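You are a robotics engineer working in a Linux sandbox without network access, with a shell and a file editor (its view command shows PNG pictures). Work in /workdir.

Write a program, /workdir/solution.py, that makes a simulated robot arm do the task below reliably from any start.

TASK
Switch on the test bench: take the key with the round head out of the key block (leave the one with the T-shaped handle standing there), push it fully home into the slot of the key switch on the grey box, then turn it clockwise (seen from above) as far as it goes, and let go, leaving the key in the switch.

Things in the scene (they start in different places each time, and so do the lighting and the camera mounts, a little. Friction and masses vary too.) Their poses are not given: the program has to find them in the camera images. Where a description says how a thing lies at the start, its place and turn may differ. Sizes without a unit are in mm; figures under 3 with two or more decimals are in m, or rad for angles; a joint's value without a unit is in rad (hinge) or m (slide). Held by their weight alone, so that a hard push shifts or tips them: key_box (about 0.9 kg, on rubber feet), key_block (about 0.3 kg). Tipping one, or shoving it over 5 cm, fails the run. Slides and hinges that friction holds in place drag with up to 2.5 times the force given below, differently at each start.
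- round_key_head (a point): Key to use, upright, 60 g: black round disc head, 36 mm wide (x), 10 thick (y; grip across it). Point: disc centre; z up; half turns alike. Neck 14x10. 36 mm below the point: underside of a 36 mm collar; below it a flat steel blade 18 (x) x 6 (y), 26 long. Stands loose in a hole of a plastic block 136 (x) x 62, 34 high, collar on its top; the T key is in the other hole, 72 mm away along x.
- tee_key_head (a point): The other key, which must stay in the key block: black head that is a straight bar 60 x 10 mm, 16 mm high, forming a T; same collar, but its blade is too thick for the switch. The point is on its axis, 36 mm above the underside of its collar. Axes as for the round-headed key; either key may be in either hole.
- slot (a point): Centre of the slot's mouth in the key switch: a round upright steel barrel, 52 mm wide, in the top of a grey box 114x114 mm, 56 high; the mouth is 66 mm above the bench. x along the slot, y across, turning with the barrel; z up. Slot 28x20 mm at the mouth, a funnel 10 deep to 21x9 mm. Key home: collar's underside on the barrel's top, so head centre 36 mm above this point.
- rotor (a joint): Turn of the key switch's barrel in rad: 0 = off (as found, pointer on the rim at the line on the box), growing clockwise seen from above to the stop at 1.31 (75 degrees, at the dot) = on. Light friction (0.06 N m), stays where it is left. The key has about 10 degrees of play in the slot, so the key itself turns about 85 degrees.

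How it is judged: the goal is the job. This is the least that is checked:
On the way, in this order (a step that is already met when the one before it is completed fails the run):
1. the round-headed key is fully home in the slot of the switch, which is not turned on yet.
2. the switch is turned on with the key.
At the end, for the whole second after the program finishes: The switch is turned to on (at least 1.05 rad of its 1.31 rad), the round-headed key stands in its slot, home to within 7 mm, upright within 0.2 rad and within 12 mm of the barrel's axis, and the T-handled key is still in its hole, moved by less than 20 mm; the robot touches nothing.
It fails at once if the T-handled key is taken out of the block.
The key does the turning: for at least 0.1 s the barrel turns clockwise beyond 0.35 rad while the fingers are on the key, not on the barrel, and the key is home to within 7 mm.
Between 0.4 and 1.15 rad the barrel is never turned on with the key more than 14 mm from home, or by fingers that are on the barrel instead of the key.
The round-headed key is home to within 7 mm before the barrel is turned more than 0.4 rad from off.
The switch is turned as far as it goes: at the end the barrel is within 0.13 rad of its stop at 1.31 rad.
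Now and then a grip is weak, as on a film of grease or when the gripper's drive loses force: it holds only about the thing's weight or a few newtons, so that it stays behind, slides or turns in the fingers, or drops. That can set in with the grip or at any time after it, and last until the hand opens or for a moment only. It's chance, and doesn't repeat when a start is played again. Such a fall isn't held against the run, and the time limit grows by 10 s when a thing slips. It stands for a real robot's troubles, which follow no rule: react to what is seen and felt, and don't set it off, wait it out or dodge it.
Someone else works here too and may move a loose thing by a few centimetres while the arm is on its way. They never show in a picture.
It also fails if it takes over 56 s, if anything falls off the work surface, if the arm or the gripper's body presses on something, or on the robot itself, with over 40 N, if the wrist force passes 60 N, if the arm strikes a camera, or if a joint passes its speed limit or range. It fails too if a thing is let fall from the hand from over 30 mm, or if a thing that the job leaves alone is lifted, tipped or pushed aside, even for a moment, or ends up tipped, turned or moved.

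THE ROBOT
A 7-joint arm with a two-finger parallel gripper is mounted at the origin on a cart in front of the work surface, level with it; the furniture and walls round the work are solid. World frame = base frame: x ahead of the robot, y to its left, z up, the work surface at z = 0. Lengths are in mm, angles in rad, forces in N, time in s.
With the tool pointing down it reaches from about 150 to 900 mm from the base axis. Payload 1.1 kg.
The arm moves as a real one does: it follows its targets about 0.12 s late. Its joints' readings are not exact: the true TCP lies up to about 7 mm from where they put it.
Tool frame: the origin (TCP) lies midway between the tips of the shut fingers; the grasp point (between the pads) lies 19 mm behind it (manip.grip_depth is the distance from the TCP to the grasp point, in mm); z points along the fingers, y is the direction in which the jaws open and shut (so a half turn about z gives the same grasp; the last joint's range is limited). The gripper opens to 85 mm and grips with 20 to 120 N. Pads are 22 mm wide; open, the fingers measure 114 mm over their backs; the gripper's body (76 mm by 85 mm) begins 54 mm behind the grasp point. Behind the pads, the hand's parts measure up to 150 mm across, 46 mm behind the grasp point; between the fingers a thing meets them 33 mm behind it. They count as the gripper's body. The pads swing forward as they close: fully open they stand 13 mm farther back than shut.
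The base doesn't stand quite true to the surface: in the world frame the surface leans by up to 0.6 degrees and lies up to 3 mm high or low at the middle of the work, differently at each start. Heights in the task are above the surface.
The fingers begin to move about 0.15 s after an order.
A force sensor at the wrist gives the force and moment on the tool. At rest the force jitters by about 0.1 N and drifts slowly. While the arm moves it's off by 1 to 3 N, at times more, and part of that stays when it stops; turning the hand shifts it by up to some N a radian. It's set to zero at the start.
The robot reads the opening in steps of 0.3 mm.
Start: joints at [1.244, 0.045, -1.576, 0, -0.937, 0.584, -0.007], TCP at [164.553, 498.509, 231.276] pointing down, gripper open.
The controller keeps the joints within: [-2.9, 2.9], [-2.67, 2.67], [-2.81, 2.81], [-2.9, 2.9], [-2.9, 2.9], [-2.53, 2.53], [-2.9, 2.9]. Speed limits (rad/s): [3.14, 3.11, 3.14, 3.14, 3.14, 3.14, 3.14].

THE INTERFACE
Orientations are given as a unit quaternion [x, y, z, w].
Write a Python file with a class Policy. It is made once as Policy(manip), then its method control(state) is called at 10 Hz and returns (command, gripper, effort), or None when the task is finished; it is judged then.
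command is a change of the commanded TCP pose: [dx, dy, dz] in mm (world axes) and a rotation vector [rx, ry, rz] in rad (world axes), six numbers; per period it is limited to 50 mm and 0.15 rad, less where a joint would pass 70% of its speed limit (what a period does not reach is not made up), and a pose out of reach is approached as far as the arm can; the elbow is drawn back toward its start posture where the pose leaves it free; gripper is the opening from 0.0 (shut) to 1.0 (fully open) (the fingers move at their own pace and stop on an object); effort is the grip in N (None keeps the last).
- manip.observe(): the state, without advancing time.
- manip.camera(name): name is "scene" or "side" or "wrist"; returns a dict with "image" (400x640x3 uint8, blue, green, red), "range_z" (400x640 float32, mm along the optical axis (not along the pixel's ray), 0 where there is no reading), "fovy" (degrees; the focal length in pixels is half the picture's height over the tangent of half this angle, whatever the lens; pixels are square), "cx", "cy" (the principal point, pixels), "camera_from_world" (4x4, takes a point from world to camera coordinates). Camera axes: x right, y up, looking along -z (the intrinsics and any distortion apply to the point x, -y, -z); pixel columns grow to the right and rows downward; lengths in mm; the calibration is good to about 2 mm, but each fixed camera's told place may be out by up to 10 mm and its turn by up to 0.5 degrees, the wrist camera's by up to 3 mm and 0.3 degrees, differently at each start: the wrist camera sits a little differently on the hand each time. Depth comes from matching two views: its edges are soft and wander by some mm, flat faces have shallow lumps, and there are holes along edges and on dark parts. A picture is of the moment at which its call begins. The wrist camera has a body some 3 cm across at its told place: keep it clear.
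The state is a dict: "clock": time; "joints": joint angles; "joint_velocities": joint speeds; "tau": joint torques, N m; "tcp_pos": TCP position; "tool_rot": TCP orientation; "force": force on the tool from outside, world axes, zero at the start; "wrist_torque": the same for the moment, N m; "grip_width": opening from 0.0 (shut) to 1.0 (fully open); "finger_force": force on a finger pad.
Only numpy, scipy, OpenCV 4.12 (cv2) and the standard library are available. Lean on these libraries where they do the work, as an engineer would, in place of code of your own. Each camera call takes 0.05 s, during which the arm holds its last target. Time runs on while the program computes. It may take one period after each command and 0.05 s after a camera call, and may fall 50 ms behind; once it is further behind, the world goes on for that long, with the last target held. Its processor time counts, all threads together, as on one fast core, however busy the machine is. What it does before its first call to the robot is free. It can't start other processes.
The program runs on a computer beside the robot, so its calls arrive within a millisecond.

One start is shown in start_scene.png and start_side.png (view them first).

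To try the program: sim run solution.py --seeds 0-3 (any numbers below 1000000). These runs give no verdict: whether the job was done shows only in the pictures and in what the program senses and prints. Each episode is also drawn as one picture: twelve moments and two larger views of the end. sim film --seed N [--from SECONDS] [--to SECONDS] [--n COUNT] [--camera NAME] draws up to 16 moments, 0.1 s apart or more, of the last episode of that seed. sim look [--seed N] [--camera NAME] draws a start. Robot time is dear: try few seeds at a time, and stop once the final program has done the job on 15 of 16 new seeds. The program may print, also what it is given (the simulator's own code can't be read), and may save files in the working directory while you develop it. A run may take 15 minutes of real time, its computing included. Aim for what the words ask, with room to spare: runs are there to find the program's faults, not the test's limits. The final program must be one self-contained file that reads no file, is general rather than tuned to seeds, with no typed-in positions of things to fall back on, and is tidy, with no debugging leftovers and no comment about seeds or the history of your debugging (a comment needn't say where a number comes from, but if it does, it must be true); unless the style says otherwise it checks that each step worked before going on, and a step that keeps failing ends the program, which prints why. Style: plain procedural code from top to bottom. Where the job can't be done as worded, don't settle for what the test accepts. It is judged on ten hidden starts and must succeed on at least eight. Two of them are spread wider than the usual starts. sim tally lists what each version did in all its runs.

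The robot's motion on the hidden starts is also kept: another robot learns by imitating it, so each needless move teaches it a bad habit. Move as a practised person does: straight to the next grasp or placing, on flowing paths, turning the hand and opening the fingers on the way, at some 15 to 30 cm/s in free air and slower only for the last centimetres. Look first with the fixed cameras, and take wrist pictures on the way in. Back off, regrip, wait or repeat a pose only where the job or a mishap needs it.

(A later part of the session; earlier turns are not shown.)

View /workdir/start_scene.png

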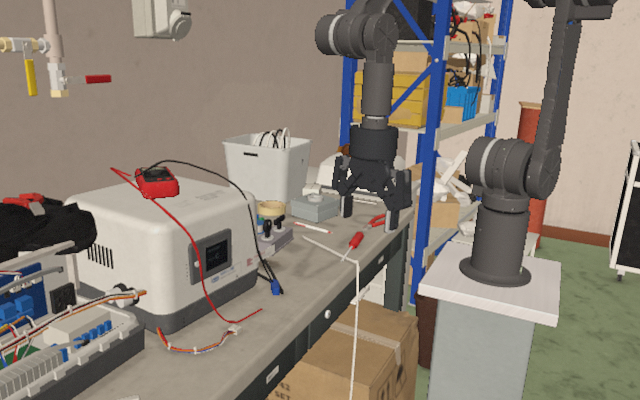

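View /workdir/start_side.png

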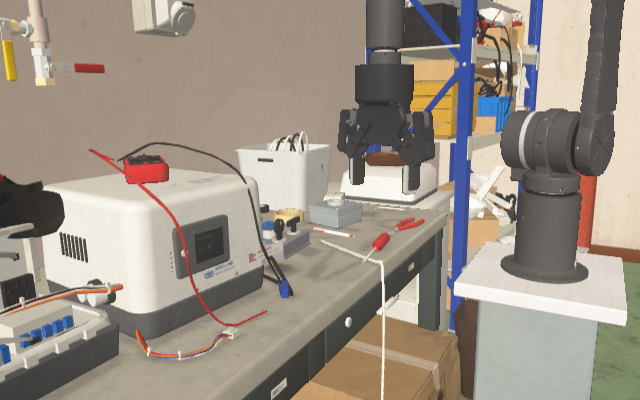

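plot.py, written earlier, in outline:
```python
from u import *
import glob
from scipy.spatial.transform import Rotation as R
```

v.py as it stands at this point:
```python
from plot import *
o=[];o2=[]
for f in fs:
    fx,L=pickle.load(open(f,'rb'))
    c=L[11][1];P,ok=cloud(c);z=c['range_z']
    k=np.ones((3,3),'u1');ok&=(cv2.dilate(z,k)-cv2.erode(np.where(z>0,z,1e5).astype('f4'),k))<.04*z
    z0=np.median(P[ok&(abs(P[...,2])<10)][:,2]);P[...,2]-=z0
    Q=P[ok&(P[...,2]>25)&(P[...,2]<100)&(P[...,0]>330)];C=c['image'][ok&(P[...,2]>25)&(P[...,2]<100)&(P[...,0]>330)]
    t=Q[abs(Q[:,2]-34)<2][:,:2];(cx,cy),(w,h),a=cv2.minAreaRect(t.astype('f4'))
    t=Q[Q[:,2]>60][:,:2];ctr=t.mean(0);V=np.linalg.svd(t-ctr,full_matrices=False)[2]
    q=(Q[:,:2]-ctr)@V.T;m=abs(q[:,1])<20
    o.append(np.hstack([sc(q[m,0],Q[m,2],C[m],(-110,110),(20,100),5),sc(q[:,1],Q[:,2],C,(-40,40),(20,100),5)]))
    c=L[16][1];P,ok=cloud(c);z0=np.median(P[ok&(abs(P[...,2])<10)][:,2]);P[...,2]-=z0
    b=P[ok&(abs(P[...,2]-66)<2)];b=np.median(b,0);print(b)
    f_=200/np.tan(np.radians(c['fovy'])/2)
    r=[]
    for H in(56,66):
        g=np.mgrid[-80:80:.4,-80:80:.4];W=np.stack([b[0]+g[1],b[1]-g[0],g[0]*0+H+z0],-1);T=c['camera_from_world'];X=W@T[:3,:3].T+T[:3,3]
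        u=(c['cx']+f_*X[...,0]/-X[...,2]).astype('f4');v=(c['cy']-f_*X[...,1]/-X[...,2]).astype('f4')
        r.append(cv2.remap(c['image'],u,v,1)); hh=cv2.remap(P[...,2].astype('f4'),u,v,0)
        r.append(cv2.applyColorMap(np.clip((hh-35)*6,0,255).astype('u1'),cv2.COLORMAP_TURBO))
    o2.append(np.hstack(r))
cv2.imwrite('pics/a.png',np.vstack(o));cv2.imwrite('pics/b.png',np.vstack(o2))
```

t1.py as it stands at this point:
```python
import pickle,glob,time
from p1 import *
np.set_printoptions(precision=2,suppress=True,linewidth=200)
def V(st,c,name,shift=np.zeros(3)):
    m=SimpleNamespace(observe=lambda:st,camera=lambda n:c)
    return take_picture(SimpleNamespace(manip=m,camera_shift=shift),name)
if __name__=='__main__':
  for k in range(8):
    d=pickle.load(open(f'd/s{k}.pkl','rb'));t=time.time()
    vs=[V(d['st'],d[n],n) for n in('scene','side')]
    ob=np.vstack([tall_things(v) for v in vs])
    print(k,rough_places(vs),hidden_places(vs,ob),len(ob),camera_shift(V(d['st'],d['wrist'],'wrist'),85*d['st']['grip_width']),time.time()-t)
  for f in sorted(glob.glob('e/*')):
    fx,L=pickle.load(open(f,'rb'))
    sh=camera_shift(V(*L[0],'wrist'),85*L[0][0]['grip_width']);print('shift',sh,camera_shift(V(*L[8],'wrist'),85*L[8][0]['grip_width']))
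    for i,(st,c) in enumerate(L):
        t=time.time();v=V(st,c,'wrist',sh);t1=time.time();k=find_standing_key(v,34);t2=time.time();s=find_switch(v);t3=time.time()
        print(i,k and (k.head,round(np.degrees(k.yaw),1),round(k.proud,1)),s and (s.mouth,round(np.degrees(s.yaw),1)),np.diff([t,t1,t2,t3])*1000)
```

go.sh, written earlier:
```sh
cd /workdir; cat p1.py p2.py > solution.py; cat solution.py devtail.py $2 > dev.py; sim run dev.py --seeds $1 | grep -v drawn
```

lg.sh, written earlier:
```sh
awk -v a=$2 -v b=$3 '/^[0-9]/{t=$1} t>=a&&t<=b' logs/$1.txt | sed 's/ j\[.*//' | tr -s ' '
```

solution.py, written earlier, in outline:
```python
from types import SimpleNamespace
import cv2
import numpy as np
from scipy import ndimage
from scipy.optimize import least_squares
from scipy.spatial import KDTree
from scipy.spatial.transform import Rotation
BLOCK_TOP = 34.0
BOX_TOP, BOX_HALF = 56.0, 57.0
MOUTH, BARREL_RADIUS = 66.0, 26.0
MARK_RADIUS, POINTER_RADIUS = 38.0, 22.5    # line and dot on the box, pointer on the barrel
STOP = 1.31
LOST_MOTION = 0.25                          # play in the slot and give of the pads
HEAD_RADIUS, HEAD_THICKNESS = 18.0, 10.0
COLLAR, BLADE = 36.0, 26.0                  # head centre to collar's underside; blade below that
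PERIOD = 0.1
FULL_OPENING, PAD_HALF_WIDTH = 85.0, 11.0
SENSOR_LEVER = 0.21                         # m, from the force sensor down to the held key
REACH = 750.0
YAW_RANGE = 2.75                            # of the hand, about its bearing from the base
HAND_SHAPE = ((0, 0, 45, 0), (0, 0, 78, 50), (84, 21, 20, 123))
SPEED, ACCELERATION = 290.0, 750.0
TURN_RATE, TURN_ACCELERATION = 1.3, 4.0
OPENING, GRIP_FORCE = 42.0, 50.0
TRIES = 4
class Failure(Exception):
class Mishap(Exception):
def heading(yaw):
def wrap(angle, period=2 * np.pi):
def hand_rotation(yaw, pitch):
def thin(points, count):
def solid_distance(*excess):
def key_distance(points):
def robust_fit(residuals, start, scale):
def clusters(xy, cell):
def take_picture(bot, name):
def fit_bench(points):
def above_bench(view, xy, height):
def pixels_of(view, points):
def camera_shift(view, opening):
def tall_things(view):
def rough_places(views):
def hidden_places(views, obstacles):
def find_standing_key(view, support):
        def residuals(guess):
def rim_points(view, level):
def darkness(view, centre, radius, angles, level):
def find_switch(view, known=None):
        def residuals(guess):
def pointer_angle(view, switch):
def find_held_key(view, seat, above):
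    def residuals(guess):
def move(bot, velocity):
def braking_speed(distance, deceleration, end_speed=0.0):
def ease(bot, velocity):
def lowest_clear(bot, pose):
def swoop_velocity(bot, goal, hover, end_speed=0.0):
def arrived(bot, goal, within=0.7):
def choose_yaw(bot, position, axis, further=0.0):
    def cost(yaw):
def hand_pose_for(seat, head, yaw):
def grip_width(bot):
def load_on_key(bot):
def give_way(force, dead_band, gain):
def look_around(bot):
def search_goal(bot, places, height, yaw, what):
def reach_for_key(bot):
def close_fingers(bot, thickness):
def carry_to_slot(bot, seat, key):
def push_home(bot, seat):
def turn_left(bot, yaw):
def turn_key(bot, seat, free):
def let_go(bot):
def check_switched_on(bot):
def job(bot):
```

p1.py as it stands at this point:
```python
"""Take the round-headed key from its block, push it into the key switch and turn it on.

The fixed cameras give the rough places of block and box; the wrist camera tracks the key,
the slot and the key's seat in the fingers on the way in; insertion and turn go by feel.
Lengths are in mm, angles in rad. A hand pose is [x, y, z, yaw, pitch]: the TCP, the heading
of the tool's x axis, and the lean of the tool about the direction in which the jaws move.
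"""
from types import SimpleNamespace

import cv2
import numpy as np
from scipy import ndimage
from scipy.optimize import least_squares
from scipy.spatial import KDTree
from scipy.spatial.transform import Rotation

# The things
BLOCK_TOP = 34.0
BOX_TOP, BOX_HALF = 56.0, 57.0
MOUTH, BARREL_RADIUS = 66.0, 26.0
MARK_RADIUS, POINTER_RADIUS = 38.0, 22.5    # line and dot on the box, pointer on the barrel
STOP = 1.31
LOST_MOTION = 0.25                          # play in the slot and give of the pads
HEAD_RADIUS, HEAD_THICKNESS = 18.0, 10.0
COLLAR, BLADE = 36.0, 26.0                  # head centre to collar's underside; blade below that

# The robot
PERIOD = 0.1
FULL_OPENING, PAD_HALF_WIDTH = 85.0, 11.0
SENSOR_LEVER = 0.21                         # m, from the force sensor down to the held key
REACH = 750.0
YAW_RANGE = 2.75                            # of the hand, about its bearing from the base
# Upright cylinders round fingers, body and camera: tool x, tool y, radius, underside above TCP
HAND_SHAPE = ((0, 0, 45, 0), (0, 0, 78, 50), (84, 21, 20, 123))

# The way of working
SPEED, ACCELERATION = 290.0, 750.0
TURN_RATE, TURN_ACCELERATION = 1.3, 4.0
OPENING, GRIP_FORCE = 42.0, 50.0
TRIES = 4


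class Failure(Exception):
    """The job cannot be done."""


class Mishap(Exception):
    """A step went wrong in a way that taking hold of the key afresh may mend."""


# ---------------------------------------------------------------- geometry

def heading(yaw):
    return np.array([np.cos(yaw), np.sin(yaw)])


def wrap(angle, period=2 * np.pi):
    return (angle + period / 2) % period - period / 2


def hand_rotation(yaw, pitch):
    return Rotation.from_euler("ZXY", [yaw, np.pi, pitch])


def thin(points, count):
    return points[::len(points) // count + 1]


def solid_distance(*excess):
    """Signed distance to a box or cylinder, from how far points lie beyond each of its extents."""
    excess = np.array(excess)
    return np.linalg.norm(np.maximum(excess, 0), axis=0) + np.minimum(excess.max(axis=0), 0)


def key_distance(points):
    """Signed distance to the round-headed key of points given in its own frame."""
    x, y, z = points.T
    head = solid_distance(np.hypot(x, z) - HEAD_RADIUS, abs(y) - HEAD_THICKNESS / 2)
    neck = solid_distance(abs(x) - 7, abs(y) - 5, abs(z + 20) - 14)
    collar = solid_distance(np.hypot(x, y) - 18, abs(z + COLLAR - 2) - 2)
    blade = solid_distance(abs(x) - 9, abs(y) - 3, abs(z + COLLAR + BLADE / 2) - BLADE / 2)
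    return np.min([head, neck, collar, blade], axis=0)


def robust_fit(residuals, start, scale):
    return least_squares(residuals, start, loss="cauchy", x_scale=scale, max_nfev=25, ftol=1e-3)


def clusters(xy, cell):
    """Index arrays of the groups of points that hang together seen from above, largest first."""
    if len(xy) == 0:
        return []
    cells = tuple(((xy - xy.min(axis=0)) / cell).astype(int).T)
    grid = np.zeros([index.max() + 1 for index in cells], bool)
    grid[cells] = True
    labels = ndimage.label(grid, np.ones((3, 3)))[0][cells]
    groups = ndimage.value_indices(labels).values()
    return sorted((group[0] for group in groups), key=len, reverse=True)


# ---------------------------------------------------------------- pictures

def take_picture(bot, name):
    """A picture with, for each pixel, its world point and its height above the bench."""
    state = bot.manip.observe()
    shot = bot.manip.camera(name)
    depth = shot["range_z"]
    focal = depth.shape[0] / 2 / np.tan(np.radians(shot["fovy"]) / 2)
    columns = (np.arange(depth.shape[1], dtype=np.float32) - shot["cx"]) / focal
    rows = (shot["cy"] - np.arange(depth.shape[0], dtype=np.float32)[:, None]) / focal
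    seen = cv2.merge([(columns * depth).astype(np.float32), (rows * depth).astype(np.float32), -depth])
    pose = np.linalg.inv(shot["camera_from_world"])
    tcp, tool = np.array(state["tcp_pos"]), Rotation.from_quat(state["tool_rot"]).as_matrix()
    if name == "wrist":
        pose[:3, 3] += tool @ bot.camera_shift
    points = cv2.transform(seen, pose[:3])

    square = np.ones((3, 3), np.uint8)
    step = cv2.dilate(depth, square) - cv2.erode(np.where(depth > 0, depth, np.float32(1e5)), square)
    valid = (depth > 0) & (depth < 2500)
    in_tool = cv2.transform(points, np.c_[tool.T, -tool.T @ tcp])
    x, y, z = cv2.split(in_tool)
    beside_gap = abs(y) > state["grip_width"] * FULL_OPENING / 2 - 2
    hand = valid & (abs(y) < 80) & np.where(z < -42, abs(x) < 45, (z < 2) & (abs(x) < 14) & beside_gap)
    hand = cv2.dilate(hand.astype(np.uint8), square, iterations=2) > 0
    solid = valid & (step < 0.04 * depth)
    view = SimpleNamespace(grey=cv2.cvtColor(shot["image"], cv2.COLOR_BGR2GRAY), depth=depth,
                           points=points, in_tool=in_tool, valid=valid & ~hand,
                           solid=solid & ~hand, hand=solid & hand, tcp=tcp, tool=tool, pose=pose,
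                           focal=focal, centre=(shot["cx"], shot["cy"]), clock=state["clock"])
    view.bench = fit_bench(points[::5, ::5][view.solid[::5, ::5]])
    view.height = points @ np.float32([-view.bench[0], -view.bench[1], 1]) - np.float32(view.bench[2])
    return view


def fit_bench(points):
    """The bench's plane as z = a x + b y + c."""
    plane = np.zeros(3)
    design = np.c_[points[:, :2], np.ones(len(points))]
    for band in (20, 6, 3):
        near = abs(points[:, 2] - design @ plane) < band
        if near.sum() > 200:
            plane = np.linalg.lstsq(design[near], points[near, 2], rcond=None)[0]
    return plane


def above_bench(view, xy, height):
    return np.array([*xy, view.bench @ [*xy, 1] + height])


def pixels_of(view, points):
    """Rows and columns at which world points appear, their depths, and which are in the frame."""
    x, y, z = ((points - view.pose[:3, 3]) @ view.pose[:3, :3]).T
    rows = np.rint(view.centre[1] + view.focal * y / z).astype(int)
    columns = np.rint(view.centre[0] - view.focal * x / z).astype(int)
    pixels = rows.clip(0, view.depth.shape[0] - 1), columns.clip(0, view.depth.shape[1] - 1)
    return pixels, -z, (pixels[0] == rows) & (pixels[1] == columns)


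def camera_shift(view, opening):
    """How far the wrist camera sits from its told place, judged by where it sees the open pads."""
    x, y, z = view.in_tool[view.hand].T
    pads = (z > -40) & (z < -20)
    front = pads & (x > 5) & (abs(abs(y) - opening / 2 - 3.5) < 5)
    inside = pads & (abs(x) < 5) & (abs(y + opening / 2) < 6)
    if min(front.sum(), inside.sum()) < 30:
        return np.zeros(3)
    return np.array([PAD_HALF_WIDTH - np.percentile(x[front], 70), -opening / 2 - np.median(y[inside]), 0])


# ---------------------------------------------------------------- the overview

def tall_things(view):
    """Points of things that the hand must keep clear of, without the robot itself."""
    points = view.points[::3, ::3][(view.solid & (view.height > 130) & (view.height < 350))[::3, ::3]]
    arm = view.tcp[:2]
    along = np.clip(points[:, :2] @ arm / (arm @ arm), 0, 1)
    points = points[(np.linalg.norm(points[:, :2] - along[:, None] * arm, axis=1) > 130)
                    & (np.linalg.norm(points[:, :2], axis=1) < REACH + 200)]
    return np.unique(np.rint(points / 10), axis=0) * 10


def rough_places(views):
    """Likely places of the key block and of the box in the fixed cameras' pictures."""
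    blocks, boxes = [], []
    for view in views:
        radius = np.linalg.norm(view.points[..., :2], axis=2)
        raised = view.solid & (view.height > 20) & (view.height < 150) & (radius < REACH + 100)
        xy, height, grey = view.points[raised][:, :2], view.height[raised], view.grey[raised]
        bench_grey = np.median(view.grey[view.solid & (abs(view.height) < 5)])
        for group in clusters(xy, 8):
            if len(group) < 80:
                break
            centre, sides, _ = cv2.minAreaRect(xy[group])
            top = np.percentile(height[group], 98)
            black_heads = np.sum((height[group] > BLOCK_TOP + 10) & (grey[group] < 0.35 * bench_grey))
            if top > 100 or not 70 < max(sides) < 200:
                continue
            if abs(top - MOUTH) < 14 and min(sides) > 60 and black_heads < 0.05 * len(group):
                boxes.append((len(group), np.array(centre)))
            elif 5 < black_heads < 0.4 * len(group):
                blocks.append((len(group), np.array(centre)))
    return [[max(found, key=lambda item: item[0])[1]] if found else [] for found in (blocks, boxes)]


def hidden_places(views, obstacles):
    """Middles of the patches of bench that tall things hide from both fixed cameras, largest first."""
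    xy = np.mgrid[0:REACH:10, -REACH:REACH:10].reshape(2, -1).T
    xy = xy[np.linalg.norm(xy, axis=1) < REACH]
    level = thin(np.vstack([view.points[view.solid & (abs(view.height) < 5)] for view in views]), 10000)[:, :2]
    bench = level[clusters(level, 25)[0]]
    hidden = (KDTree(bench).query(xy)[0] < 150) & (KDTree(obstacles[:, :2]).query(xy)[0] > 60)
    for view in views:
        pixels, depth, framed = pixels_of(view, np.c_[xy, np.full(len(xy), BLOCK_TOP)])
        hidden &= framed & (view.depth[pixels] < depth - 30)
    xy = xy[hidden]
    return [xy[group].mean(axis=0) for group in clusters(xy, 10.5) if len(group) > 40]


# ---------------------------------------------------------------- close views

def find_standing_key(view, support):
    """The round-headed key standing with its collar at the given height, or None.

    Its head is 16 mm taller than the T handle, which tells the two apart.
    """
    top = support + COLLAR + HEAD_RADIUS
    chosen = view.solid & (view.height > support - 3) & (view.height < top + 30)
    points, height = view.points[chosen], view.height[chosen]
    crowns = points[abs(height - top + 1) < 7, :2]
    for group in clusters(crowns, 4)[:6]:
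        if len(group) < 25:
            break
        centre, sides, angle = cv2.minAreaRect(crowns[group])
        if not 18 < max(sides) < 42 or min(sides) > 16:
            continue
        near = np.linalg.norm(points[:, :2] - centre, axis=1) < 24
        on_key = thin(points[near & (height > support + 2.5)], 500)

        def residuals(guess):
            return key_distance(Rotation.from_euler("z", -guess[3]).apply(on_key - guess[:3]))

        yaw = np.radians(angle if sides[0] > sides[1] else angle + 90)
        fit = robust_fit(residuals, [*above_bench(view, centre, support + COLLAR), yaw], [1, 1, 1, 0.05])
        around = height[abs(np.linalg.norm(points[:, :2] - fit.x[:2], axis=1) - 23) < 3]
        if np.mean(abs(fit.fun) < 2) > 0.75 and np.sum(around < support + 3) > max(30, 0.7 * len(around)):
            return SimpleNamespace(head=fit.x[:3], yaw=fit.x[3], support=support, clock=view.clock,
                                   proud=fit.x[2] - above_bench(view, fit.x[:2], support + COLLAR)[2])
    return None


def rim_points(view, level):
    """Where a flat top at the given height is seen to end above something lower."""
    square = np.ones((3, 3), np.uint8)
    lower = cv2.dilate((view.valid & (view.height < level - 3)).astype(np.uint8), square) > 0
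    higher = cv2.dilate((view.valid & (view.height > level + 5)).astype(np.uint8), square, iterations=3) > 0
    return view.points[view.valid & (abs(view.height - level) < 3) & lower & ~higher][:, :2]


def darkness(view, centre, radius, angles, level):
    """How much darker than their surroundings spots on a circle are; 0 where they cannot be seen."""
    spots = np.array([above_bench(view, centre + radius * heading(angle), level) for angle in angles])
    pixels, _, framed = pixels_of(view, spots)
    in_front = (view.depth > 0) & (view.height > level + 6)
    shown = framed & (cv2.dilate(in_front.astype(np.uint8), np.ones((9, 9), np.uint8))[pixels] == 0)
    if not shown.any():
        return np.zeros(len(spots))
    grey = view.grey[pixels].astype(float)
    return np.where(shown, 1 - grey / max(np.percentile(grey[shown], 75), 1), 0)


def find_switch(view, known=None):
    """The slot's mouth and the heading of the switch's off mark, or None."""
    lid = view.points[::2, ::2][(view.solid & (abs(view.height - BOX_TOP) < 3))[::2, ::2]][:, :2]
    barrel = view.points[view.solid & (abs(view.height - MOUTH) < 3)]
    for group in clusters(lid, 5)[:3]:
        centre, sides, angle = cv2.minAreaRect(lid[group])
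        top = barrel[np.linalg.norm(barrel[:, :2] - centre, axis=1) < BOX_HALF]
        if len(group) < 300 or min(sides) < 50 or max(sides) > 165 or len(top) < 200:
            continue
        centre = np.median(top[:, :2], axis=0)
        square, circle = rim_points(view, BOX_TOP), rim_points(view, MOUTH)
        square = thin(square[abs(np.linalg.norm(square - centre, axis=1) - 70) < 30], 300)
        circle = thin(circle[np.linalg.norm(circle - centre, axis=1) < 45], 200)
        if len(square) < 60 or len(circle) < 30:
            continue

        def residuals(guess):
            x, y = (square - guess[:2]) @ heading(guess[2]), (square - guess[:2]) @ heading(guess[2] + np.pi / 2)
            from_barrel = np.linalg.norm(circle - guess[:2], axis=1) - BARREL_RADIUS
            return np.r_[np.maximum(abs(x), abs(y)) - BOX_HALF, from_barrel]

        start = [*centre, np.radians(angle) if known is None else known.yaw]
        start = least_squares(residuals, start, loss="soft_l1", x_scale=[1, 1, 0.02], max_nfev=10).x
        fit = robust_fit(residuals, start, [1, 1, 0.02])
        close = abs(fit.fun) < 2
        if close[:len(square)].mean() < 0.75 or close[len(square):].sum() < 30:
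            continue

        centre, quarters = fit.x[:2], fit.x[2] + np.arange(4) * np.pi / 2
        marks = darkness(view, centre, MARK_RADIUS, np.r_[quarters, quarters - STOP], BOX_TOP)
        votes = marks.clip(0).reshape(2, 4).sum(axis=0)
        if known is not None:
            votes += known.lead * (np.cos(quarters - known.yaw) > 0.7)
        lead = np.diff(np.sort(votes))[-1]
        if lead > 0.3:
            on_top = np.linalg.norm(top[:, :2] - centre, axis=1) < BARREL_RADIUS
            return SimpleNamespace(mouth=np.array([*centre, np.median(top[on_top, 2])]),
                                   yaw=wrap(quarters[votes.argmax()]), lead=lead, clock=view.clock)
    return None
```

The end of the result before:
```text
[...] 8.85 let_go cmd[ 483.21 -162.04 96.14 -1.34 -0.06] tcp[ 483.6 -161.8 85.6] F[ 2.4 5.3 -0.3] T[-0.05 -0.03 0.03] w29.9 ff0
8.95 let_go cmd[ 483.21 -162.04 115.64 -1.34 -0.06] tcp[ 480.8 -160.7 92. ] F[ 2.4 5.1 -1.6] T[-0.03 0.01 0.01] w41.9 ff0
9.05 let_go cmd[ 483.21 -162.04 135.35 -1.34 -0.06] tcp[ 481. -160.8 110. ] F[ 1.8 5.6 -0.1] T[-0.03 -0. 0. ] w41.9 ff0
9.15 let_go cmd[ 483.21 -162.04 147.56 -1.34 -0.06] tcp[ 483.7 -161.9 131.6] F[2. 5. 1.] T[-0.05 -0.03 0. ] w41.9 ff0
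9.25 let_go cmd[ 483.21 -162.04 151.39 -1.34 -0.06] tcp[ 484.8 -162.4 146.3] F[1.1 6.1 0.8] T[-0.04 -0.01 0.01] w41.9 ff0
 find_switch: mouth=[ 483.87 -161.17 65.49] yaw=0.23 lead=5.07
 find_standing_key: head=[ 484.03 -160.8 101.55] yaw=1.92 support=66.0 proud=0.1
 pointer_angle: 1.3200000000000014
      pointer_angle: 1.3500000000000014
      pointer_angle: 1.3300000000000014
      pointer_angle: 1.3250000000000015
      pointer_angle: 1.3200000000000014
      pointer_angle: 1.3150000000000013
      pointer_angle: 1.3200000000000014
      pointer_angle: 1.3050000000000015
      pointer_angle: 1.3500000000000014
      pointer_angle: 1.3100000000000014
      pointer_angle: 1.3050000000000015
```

```bash
cd /workdir; cat > v.py <<'E'
from plot import sc
import pickle,cv2,numpy as np
from solution import *
def V(st,c,name,shift=np.zeros(3)):
    m=SimpleNamespace(observe=lambda:st,camera=lambda n:c)
    return take_picture(SimpleNamespace(manip=m,camera_shift=shift),name)
L=pickle.load(open('logs/89513496.pkl','rb'))
sh=camera_shift(V(L[2][1],L[2][2],'wrist'),85.1)
o=[]
for n,st,c in L[-4:-1]:
    v=V(st,c,n,sh);x,y,z=cv2.split(v.in_tool)
    ch=v.solid & (abs(y) < 20) & (abs(x) < 55) & (z > -42) & (z < 55) & (v.height > 68.5)
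    Q=v.in_tool[ch];im=c['image'].copy();im[ch]=im[ch]//2+np.uint8([0,100,0])
    o.append(np.hstack([im,sc(Q[:,0],-Q[:,2],(0,0,0),(-40,40),(-35,45),5),sc(Q[:,1],Q[:,0],(0,0,0),(-40,40),(-40,40),5)]))
cv2.imwrite('pics/a.png',np.vstack(o))
E
python3 v.py
cat > hk_drop.py <<'E'
_D={}
def _hook(s,st,r,nm):
    import random
    if 'carry_to_slot' in nm and 'done' not in _D:
        _D['n']=_D.get('n',0)+1
        _D.setdefault('at',int(abs(s.bot.camera_shift[0])*1e4)%16+6)
        if _D['n']>=_D['at']:
            _D['k']=_D.get('k',0)+1
            if _D['k']==1: print('forced drop at',st['clock'],st['tcp_pos'])
            if _D['k']>=3: _D['done']=1
            return r[0],0.15,r[2]
    return r
E
cat > hk_stop.py <<'E'
_r=reach_for_key
def reach_for_key(bot):
    if 'done' in _D:
        for i in range(5): yield from move(bot,np.zeros(5))
        take_picture(bot,'wrist'); take_picture(bot,'side'); raise Failure('dev')
    return (yield from _r(bot))
E
bash go.sh 12-17 "hk_drop.py hk_stop.py"
```

View /workdir/pics/a.png

```text
seed 12: ran (12.75 s)
  peaks (forces smoothed over 0.04 s; joint_speed as a share of its limit): {'wrist_N': 4.9, 'joint_speed': 0.42}
  printed:
    At 5.3 s the key slipped out of the fingers.
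    forced drop at 9.3 [591.38  30.27 193.46]
    At 10.1 s the key slipped out of the fingers.
    Stopped: dev.
    log 92304034
seed 13: ran (10.0 s)
  peaks (forces smoothed over 0.04 s; joint_speed as a share of its limit): {'wrist_N': 42.18, 'joint_speed': 0.33}; upsets: ['key_box was moved 32 mm at 2.5 s']
  printed:
    forced drop at 5.25 [ 436.44 -124.    146.07]
    home 24.427792503947032 17.509803306875213
    turned -0.06313675956824105 [ 0.14 -1.89 12.05  0.3 ]
    The switch is on.
    log 91770270
seed 14: ran (10.45 s)
  peaks (forces smoothed over 0.04 s; joint_speed as a share of its limit): {'wrist_N': 21.01, 'joint_speed': 0.33}
  printed:
    home 0.05673195503959505 -2.6068131593379036
    turned -0.041846251873737694 [-0.79 -0.17 11.33  0.31]
    The switch is on.
    log 91753322
seed 15: ran (8.4 s)
  peaks (forces smoothed over 0.04 s; joint_speed as a share of its limit): {'wrist_N': 4.79, 'joint_speed': 0.47}
  printed:
    forced drop at 4.95 [569.54   3.62 175.07]
    At 5.7 s the key slipped out of the fingers.
    Stopped: dev.
    log 91770898
seed 16: ran (8.45 s)
  peaks (forces smoothed over 0.04 s; joint_speed as a share of its limit): {'wrist_N': 5.3, 'joint_speed': 0.45}; upsets: ['key_box was moved 20 mm at 3.2 s']
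  printed:
    forced drop at 5.0 [513.83 -82.7  174.67]
    At 5.8 s the key slipped out of the fingers.
    Stopped: dev.
    log 92197203
seed 17: ran (7.55 s)
  peaks (forces smoothed over 0.04 s; joint_speed as a share of its limit): {'wrist_N': 3.94, 'joint_speed': 0.55}
  printed:
    forced drop at 4.2 [485.62  86.37 167.21]
    At 4.8 s the key slipped out of the fingers.
    Stopped: dev.
    log 92144796
6 run
```

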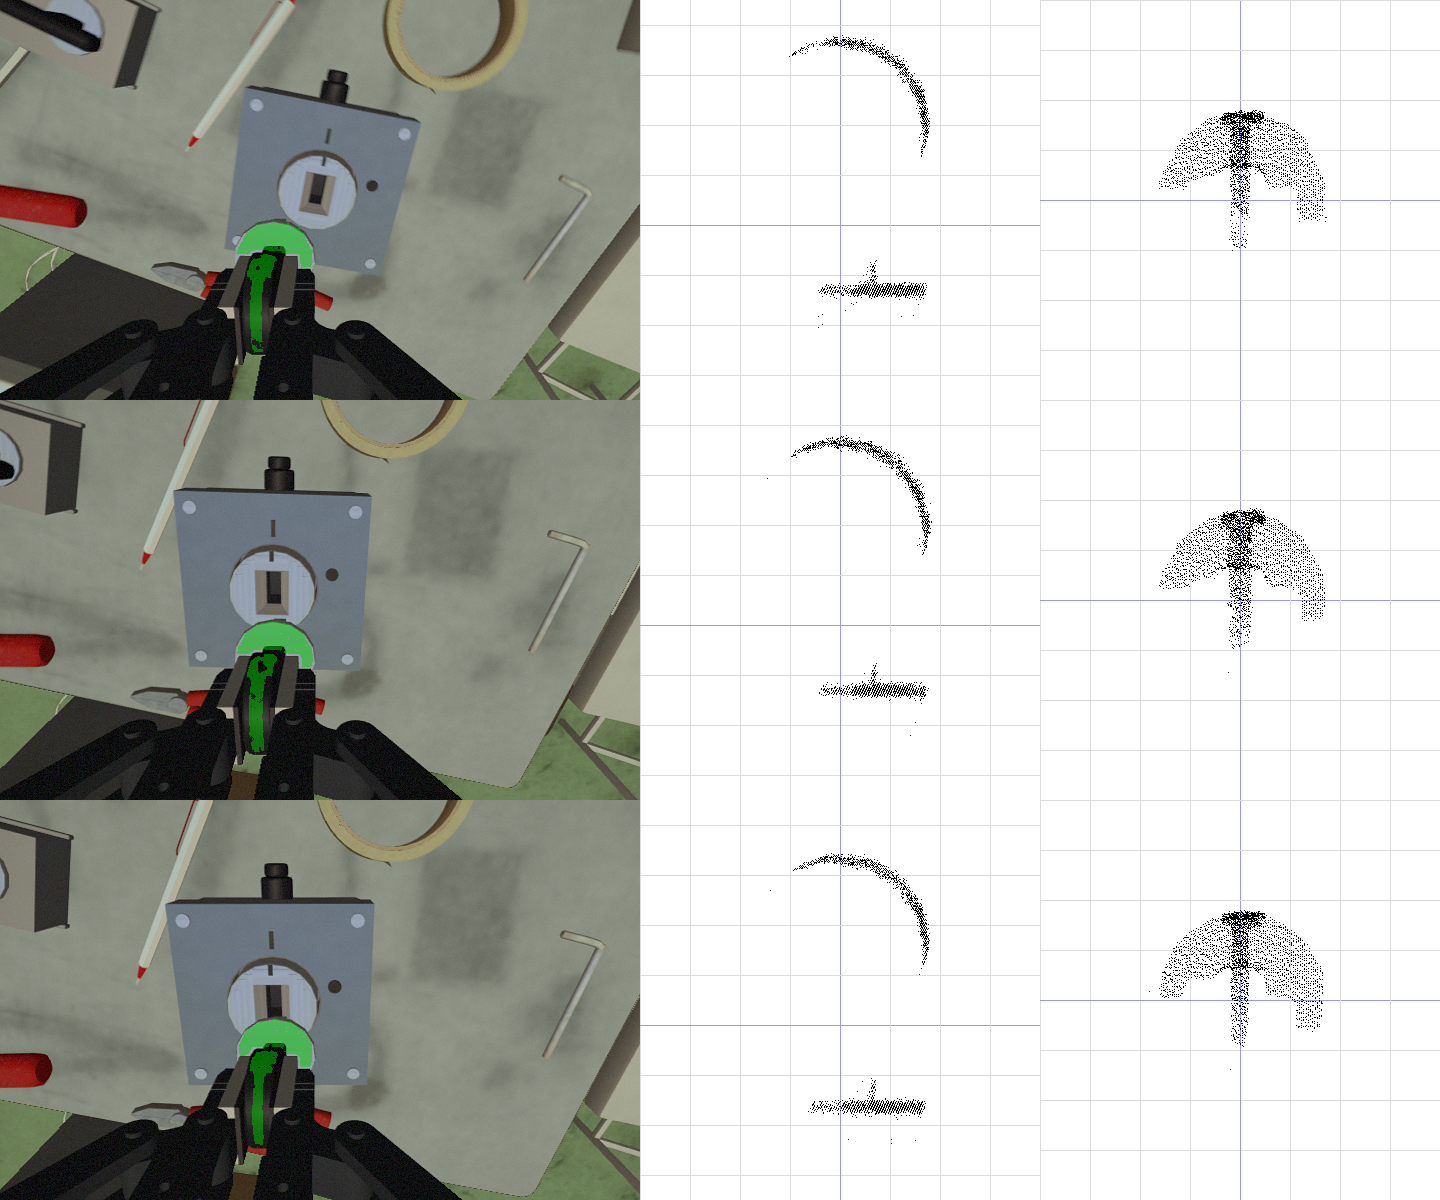

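```bash
cd /workdir; bash lg.sh 91770270 5.2 7.2; bash lg.sh 92304034 3.9 5.6; cat > v.py <<'E'
import pickle,cv2,numpy as np
o=[]
for t in ('92304034','91770898','92197203','92144796'):
    L=pickle.load(open(f'logs/{t}.pkl','rb'))
    o.append(np.hstack([L[-2][2]['image'],cv2.resize(L[-1][2]['image'][150:290,220:444],(640,400))]))
cv2.imwrite('pics/a.png',np.vstack(o))
E
python3 v.py
```

View /workdir/pics/a.png

```text
5.25 carry_to cmd[ 432.92 -132.84 134.83 -0.1 -0.01] tcp[ 436.4 -124. 146.1] F[ 1. 2.1 -0.9] T[ 0.01 0.02 -0.05] w9.3 ff50
5.35 carry_to cmd[ 432.52 -133.9 123.99 -0.16 -0.01] tcp[ 435. -130.7 141.5] F[1.6 0.4 0.5] T[-0.03 -0.02 -0.06] w9.3 ff50
 find_held_key: head=[ -0.88 0. -19.26] lean=0.01 twist=0.0
 find_switch: mouth=[ 432.21 -131.79 65.76] yaw=-0.18 lead=4.59
5.50 carry_to cmd[ 432.81 -131.9 113.59 -0.18 -0.01] tcp[ 433.9 -133.6 130.8] F[1.1 1. 0.9] T[-0.04 0.04 -0.05] w12.6 ff0
5.60 carry_to cmd[ 432.81 -131.9 108.17 -0.18 -0.01] tcp[ 434.4 -133.7 121.6] F[2. 1.6 0.4] T[ 0.01 -0.01 -0.05] w12.6 ff0
 find_held_key: None
 find_switch: mouth=[ 432.18 -131.86 65.94] yaw=-0.18 lead=5.67
5.75 push_hom cmd[ 432.81 -131.9 104.17 -0.18 -0.01] tcp[ 432.5 -132.8 110.5] F[ 1.9 1.1 -0.4] T[ 0.01 0.01 -0.04] w12.6 ff0
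5.85 push_hom cmd[ 432.81 -131.9 100.17 -0.18 -0.01] tcp[ 433.2 -132.8 107.1] F[-1.7 1. 30.6] T[ 0.01 0.92 -0.06] w8.3 ff51
5.95 turn_key cmd[ 432.57 -131.92 101.02 -0.22 -0.01] tcp[ 433.5 -132.8 106.9] F[-6.1 2.2 43.1] T[0.18 1.64 0.02] w8.3 ff52
6.05 turn_key cmd[ 431.98 -131.91 102.49 -0.3 -0.01] tcp[ 433.7 -132.9 106.9] F[-4.6 2. 42. ] T[0.21 1.42 0.03] w8.3 ff52
6.15 turn_key cmd[ 431.49 -131.9 103.91 -0.41 -0.01] tcp[ 433.7 -132.9 106.9] F[-2.8 1.9 40.6] T[0.13 1.16 0.03] w8.3 ff52
6.25 turn_key cmd[ 431.11 -131.93 105.25 -0.52 -0.01] tcp[ 433.8 -132.6 107.1] F[-1.5 1. 28.7] T[-0.02 0.85 0. ] w8.3 ff50
6.35 turn_key cmd[ 430.88 -131.99 106. -0.63 -0.01] tcp[ 433.9 -132.1 107.2] F[-1.6 0.3 17.4] T[-0.11 0.87 0.05] w8.3 ff49
6.45 turn_key cmd[ 430.63 -132.08 106.19 -0.74 -0.01] tcp[ 433.7 -132.3 107.3] F[ 0.4 -0.1 14.6] T[-0.15 0.54 0.04] w8.3 ff49
6.55 turn_key cmd[ 430.52 -132.14 106.24 -0.85 -0.01] tcp[ 433.4 -132.3 107.3] F[ 2.6 -0.5 12.2] T[-0.25 0.18 0.03] w8.3 ff49
6.65 turn_key cmd[ 430.47 -132.19 106.24 -0.96 -0.01] tcp[ 433.3 -132.4 107.3] F[ 2. -0.8 11.8] T[-0.3 0.15 0.03] w8.3 ff49
6.75 turn_key cmd[ 430.41 -132.23 106.24 -1.07 -0.01] tcp[ 433.2 -132.5 107.3] F[ 2.2 -1.3 12.1] T[-0.34 0.14 0.05] w8.3 ff49
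6.85 turn_key cmd[ 430.35 -132.26 106.24 -1.18 -0.01] tcp[ 433.1 -132.6 107.3] F[ 2.5 -1.6 11.9] T[-0.35 0.1 0.02] w8.3 ff49
6.95 turn_key cmd[ 430.29 -132.28 106.24 -1.29 -0.01] tcp[ 433. -132.6 107.3] F[ 2.2 -1. 11.5] T[-0.36 0.08 0.03] w8.3 ff49
7.05 turn_key cmd[ 430.23 -132.3 106.24 -1.4 -0.01] tcp[ 432.9 -132.7 107.3] F[ 3.6 -3. 11.9] T[-0.4 0.05 0. ] w8.3 ff49
7.15 turn_key cmd[ 430.16 -132.31 106.24 -1.51 -0.01] tcp[ 432.8 -132.7 107.3] F[ 3.1 -1.3 11.8] T[-0.42 0.04 0.02] w8.3 ff49
3.95 reach_fo cmd[554.43 25.45 107.29 0.94 0. ] tcp[557.5 26.5 128.2] F[-0.6 0.9 -0.1] T[-0.02 0.01 0. ] w41.9 ff0
 find_standing_key: head=[554.69 25.23 69.77] yaw=1.05 support=34.0 proud=0.14
4.10 reach_fo cmd[554.69 25.23 81.38 1. 0. ] tcp[555.3 25.7 109. ] F[-0.8 1.2 1.8] T[-0. -0. 0.01] w41.9 ff0
4.20 reach_fo cmd[554.69 25.23 62.97 1.01 0. ] tcp[557. 25.7 90.1] F[-0.7 1.2 -0.1] T[ 0.01 -0.03 0.03] w41.9 ff0
4.30 reach_fo cmd[554.69 25.23 52.06 1.01 0. ] tcp[555.3 25.7 69.5] F[-0.4 1.1 -0.5] T[-0.01 -0.01 0.01] w41.9 ff0
4.40 reach_fo cmd[554.69 25.23 49.57 1.01 0. ] tcp[554. 25.6 55.9] F[-0.3 0.4 -1. ] T[-0.02 -0.02 0. ] w41.9 ff0
4.50 close_fi cmd[554.69 25.23 49.57 1.01 0. ] tcp[554.2 25.6 51.1] F[-0.7 0.5 -0.5] T[-0.02 -0.01 0. ] w41.9 ff0
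4.60 close_fi cmd[554.69 25.23 49.57 1.01 0. ] tcp[555.1 25.6 50.9] F[-0.7 0.4 -0.2] T[-0.02 -0.07 0.02] w36.2 ff0
4.70 close_fi cmd[554.69 25.23 49.57 1.01 0. ] tcp[555.3 25.7 50.9] F[-0.6 0.5 -0. ] T[-0.03 -0.04 0. ] w21.3 ff0
4.80 close_fi cmd[554.69 25.23 49.57 1.01 0. ] tcp[555.5 25.7 51. ] F[-0.6 0.9 2.4] T[ 0.02 -0.05 0. ] w9.3 ff50
4.90 close_fi cmd[554.69 25.23 49.57 1.01 0. ] tcp[555.5 25.7 51. ] F[-1. 0.8 4.8] T[ 0.01 -0. 0. ] w9.3 ff51
5.00 carry_to cmd[554.69 25.23 59.32 1.01 0. ] tcp[555.5 25.7 50.9] F[-0.2 0.2 2.4] T[-0.02 -0.11 0.02] w9.3 ff50
5.10 carry_to cmd[554.69 25.23 78.82 1.01 0. ] tcp[552.3 25.5 54.7] F[-1.2 -0.2 -2.4] T[-0.02 0.01 0.01] w10.0 ff7
 find_held_key: head=[ -1.15 0. -17.86] lean=0.0 twist=0.0
5.25 carry_to cmd[554.69 25.23 98.82 1.01 0. ] tcp[554. 25.6 77.6] F[ 0.2 0.4 -0.6] T[-0.01 -0.04 0. ] w10.0 ff3
5.35 carry_to cmd[557.97 31.94 118.82 0.98 0. ] tcp[554.6 25.8 95.7] F[-0.7 -0.3 -0.4] T[-0.03 -0.01 -0. ] w1.7 ff0
5.45 let_go cmd[559.75 35.59 129.69 0.98 0. ] tcp[558.5 29.4 115.7] F[-0.3 -0.3 -0.2] T[-0.03 -0.04 -0. ] w0.0 ff0
5.55 let_go cmd[560.04 36.17 131.42 0.98 0. ] tcp[561.5 33.9 128.8] F[-0.3 0.9 1.1] T[ 0.02 -0.04 -0. ] w6.0 ff0
```

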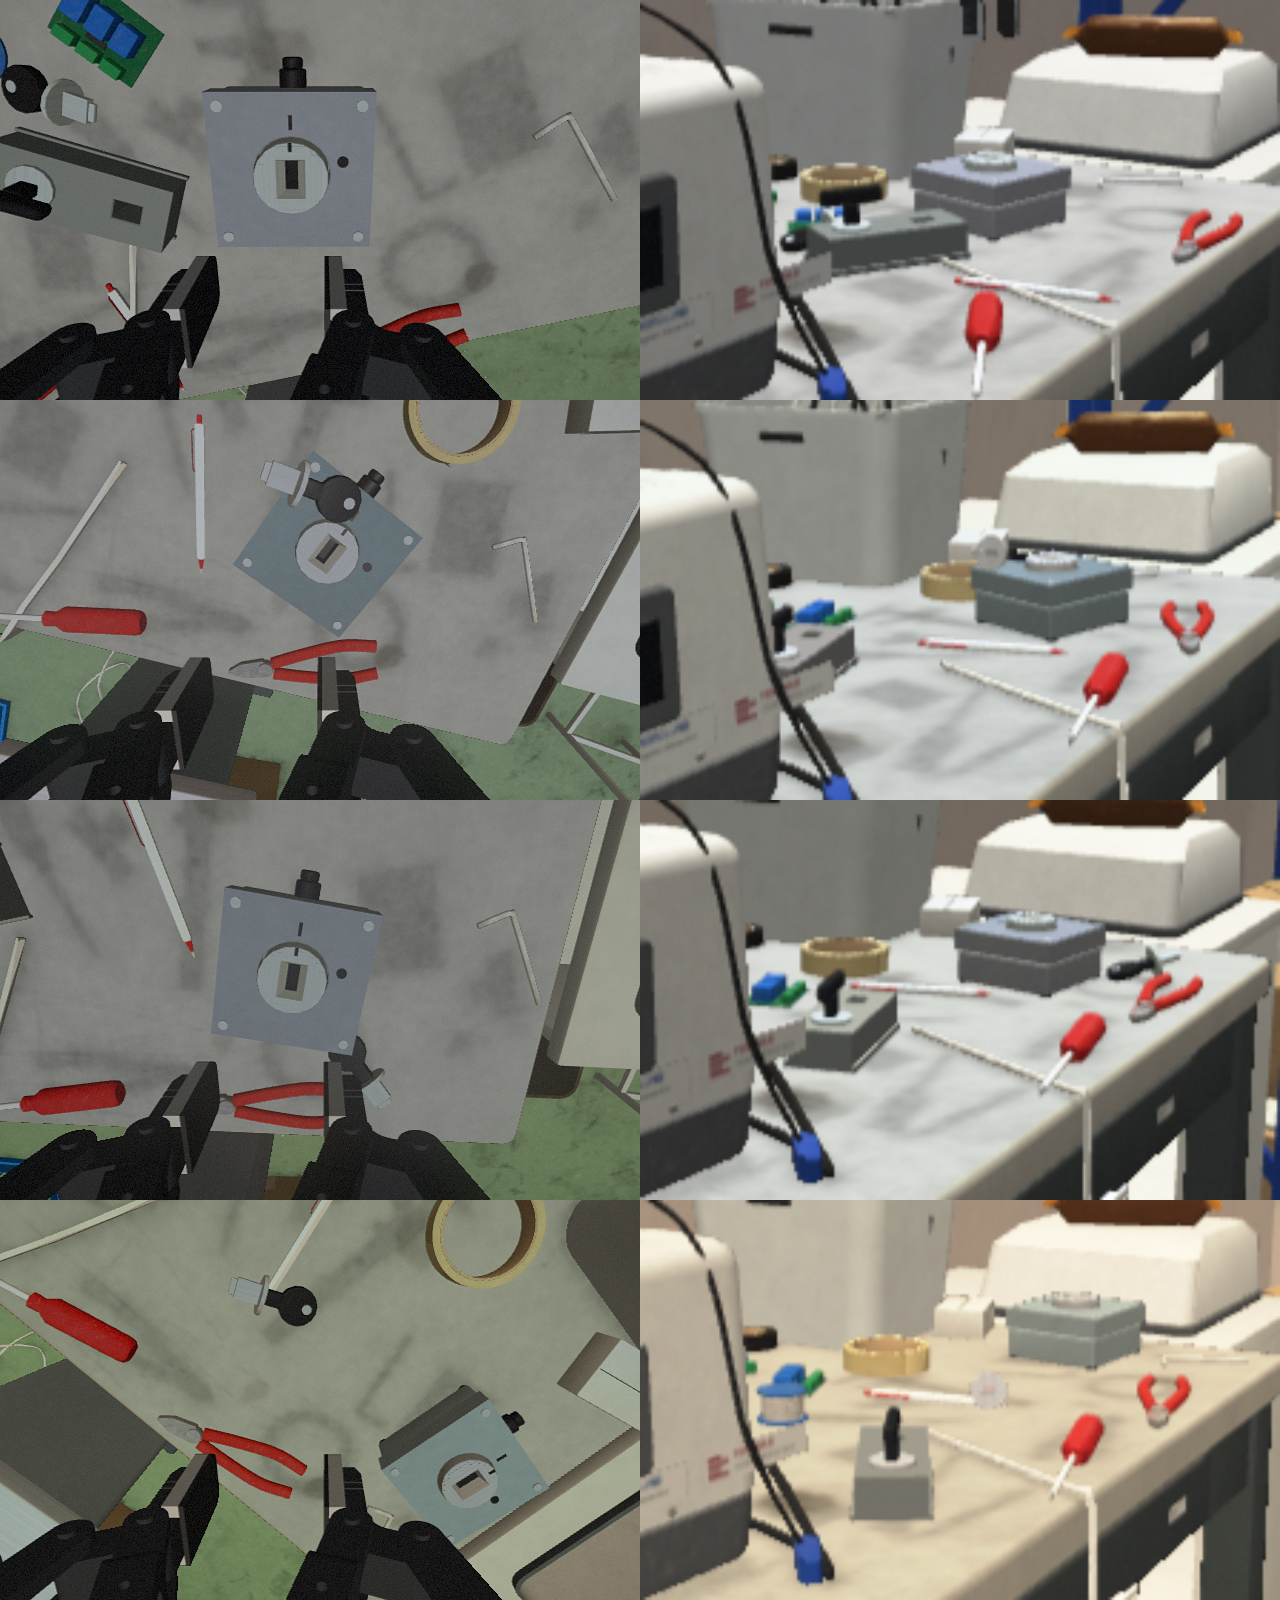

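```bash
cd /workdir; python3 - <<'E'
s=open('p1.py').read()
a=s.index("def rough_places(");b=s.index("def hidden_places(")
s=s[:a]+'''def rough_places(views, obstacles):
    """Likely places of the keys and of the box in the fixed cameras' pictures, likeliest first."""
    keys, boxes = [], []
    for view in views:
        raised = view.solid & (view.height > 15) & (view.height < 95)
        xy, height, black = view.points[raised][:, :2], view.height[raised], black_parts(view)[raised]
        near = np.linalg.norm(xy, axis=1) < REACH + 50
        near[near] = obstacles.query(xy[near], distance_upper_bound=45)[0] > 45
        lids = xy[near & ~black & (abs(height - BOX_TOP - 3) < 13)]
        for group in clusters(lids, 8):
            centre, sides, _ = cv2.minAreaRect(lids[group])
            if len(group) > 100 and min(sides) > 50 and max(sides) < 200:
                boxes.append((len(group), np.array(centre)))
        heads = xy[near & black & (height > BLOCK_TOP + 10)]
        bodies = xy[near & ~black & (height < BLOCK_TOP + 6)]
        for group in clusters(heads, 25):
            centre = np.median(heads[group], axis=0)
            body = np.sum(np.linalg.norm(bodies - centre, axis=1) < 60)
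            if len(group) > 8 and body > max(60, len(group)):
                keys.append((len(group), centre))
    return [[place for _, place in sorted(found, key=lambda item: -item[0])] for found in (keys, boxes)]


'''+s[b:]
s=s.replace('''def pixels_of(''','''def black_parts(view):
    bench = (view.solid & (abs(view.height) < 5))[::5, ::5]
    return view.grey < (0.42 * np.median(view.grey[::5, ::5][bench]) if bench.any() else 0)


def pixels_of(''')
s=s.replace("(KDTree(obstacles[:, :2]).query(xy)[0] > 60)","(obstacles.query(xy)[0] > 60)")
open('p1.py','w').write(s)
E
cat > t2.py <<'E'
from t1 import *
import re
for f in sorted(glob.glob('logs/*.pkl')):
    L=pickle.load(open(f,'rb'));T=open(f[:-3]+'txt').read()
    vs=[V(st,c,n) for n,st,c in L[:2]];t=time.time()
    ob=KDTree(np.vstack([tall_things(v) for v in vs])[:,:2])
    k,b=rough_places(vs,ob)
    print(f[5:13],'key',re.findall(r'standing_key: head=(\[.*?\])',T)[0],[x.round().tolist() for x in k],'box',re.findall(r'mouth=(\[.*?\])',T)[:1],[x.round().tolist() for x in b],round(time.time()-t,2))
E
python3 t2.py; grep -h rough logs/92304034.txt
```

```text
86721570 key [410.51 227.38  71.21] [[-58.0, 26.0], [409.0, 233.0], [406.0, 214.0], [36.0, 27.0]] box ['[ 466.29 -258.14   65.49]'] [[458.0, -260.0], [439.0, -257.0]] 0.03
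86750018 key [605.69 174.16  65.71] [] box ['[ 529.26 -204.54   63.47]'] [[521.0, -204.0], [542.0, -178.0]] 0.03
88501451 key [510.13 214.91  66.61] [[507.0, 205.0], [514.0, 205.0], [625.0, -29.0]] box ['[645.17 -76.61  60.18]'] [[657.0, -84.0], [652.0, -85.0]] 0.04
88550499 key [502.42  57.69  67.81] [[515.0, 81.0], [510.0, 105.0]] box ['[ 571.65 -164.     64.39]'] [[559.0, -158.0], [574.0, -160.0]] 0.04
88562481 key [466.77 195.49  65.06] [[462.0, 181.0], [464.0, 162.0], [458.0, -244.0]] box ['[ 508.8  -238.1    60.43]'] [[517.0, -246.0], [504.0, -561.0]] 0.04
89072403 key [578.12 120.59  67.99] [[-37.0, 42.0], [37.0, 45.0], [584.0, 118.0], [576.0, 107.0], [-55.0, 34.0]] box ['[ 482.75 -176.37   61.79]'] [[481.0, -173.0], [439.0, -180.0]] 0.04
89339829 key [559.49  60.43  70.52] [[554.0, 47.0], [569.0, 47.0]] box ['[ 435.61 -233.07   68.14]'] [[427.0, -235.0], [417.0, -204.0]] 0.04
89513496 key [514.02  96.71  68.78] [[510.0, 53.0], [514.0, 76.0]] box ['[ 475.24 -173.67   65.31]'] [[470.0, -176.0], [440.0, -181.0]] 0.04
90073422 key [579.22  79.76  65.43] [[581.0, 75.0], [578.0, 69.0]] box ['[ 498.06 -331.37   63.83]'] [[497.0, -318.0], [466.0, -334.0]] 0.04
90213514 key [502.35 -20.5   68.64] [[506.0, -8.0], [502.0, -13.0]] box ['[ 487.7  -331.1    63.42]'] [[485.0, -325.0], [477.0, -310.0], [508.0, -550.0]] 0.04
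90302129 key [481.86  48.88  64.17] [[-34.0, 36.0], [-49.0, 34.0], [486.0, 85.0], [502.0, 100.0]] box ['[ 423.68 -301.54   61.13]'] [[426.0, -265.0], [522.0, -557.0], [423.0, -261.0]] 0.03
90579137 key [488.41 211.35  71.33] [[456.0, 273.0], [445.0, 275.0]] box ['[ 533.28 -157.66   64.96]'] [[531.0, -154.0], [515.0, -557.0], [517.0, -128.0]] 0.04
91753322 key [489.11 115.74  66.24] [[504.0, 127.0], [499.0, 155.0]] box ['[ 469.58 -125.79   64.34]'] [[472.0, -108.0], [469.0, -121.0], [514.0, -552.0]] 0.03
91770270 key [500.4  128.78  68.55] [[513.0, 174.0], [508.0, 137.0]] box ['[ 432.4  -131.23   64.95]'] [[445.0, -113.0], [429.0, -108.0]] 0.04
91770898 key [626.35  97.87  66.4 ] [[463.0, -95.0], [622.0, 103.0], [617.0, 89.0]] box [] [[505.0, -145.0], [498.0, -118.0]] 0.03
92144796 key [477.2  162.08  71.29] [[457.0, 183.0], [460.0, 212.0]] box [] [[512.0, -289.0]] 0.04
92197203 key [559.03  81.24  71.41] [[559.0, 87.0], [550.0, 88.0], [435.0, -145.0]] box ['[ 514.31 -187.82   69.01]'] [[494.0, -183.0]] 0.04
92304034 key [555.26  24.85  68.85] [[559.0, 28.0]] box ['[ 557.95 -112.17   65.79]'] [[541.0, -116.0], [550.0, -93.0]] 0.04
      rough_places: [[], []]
```

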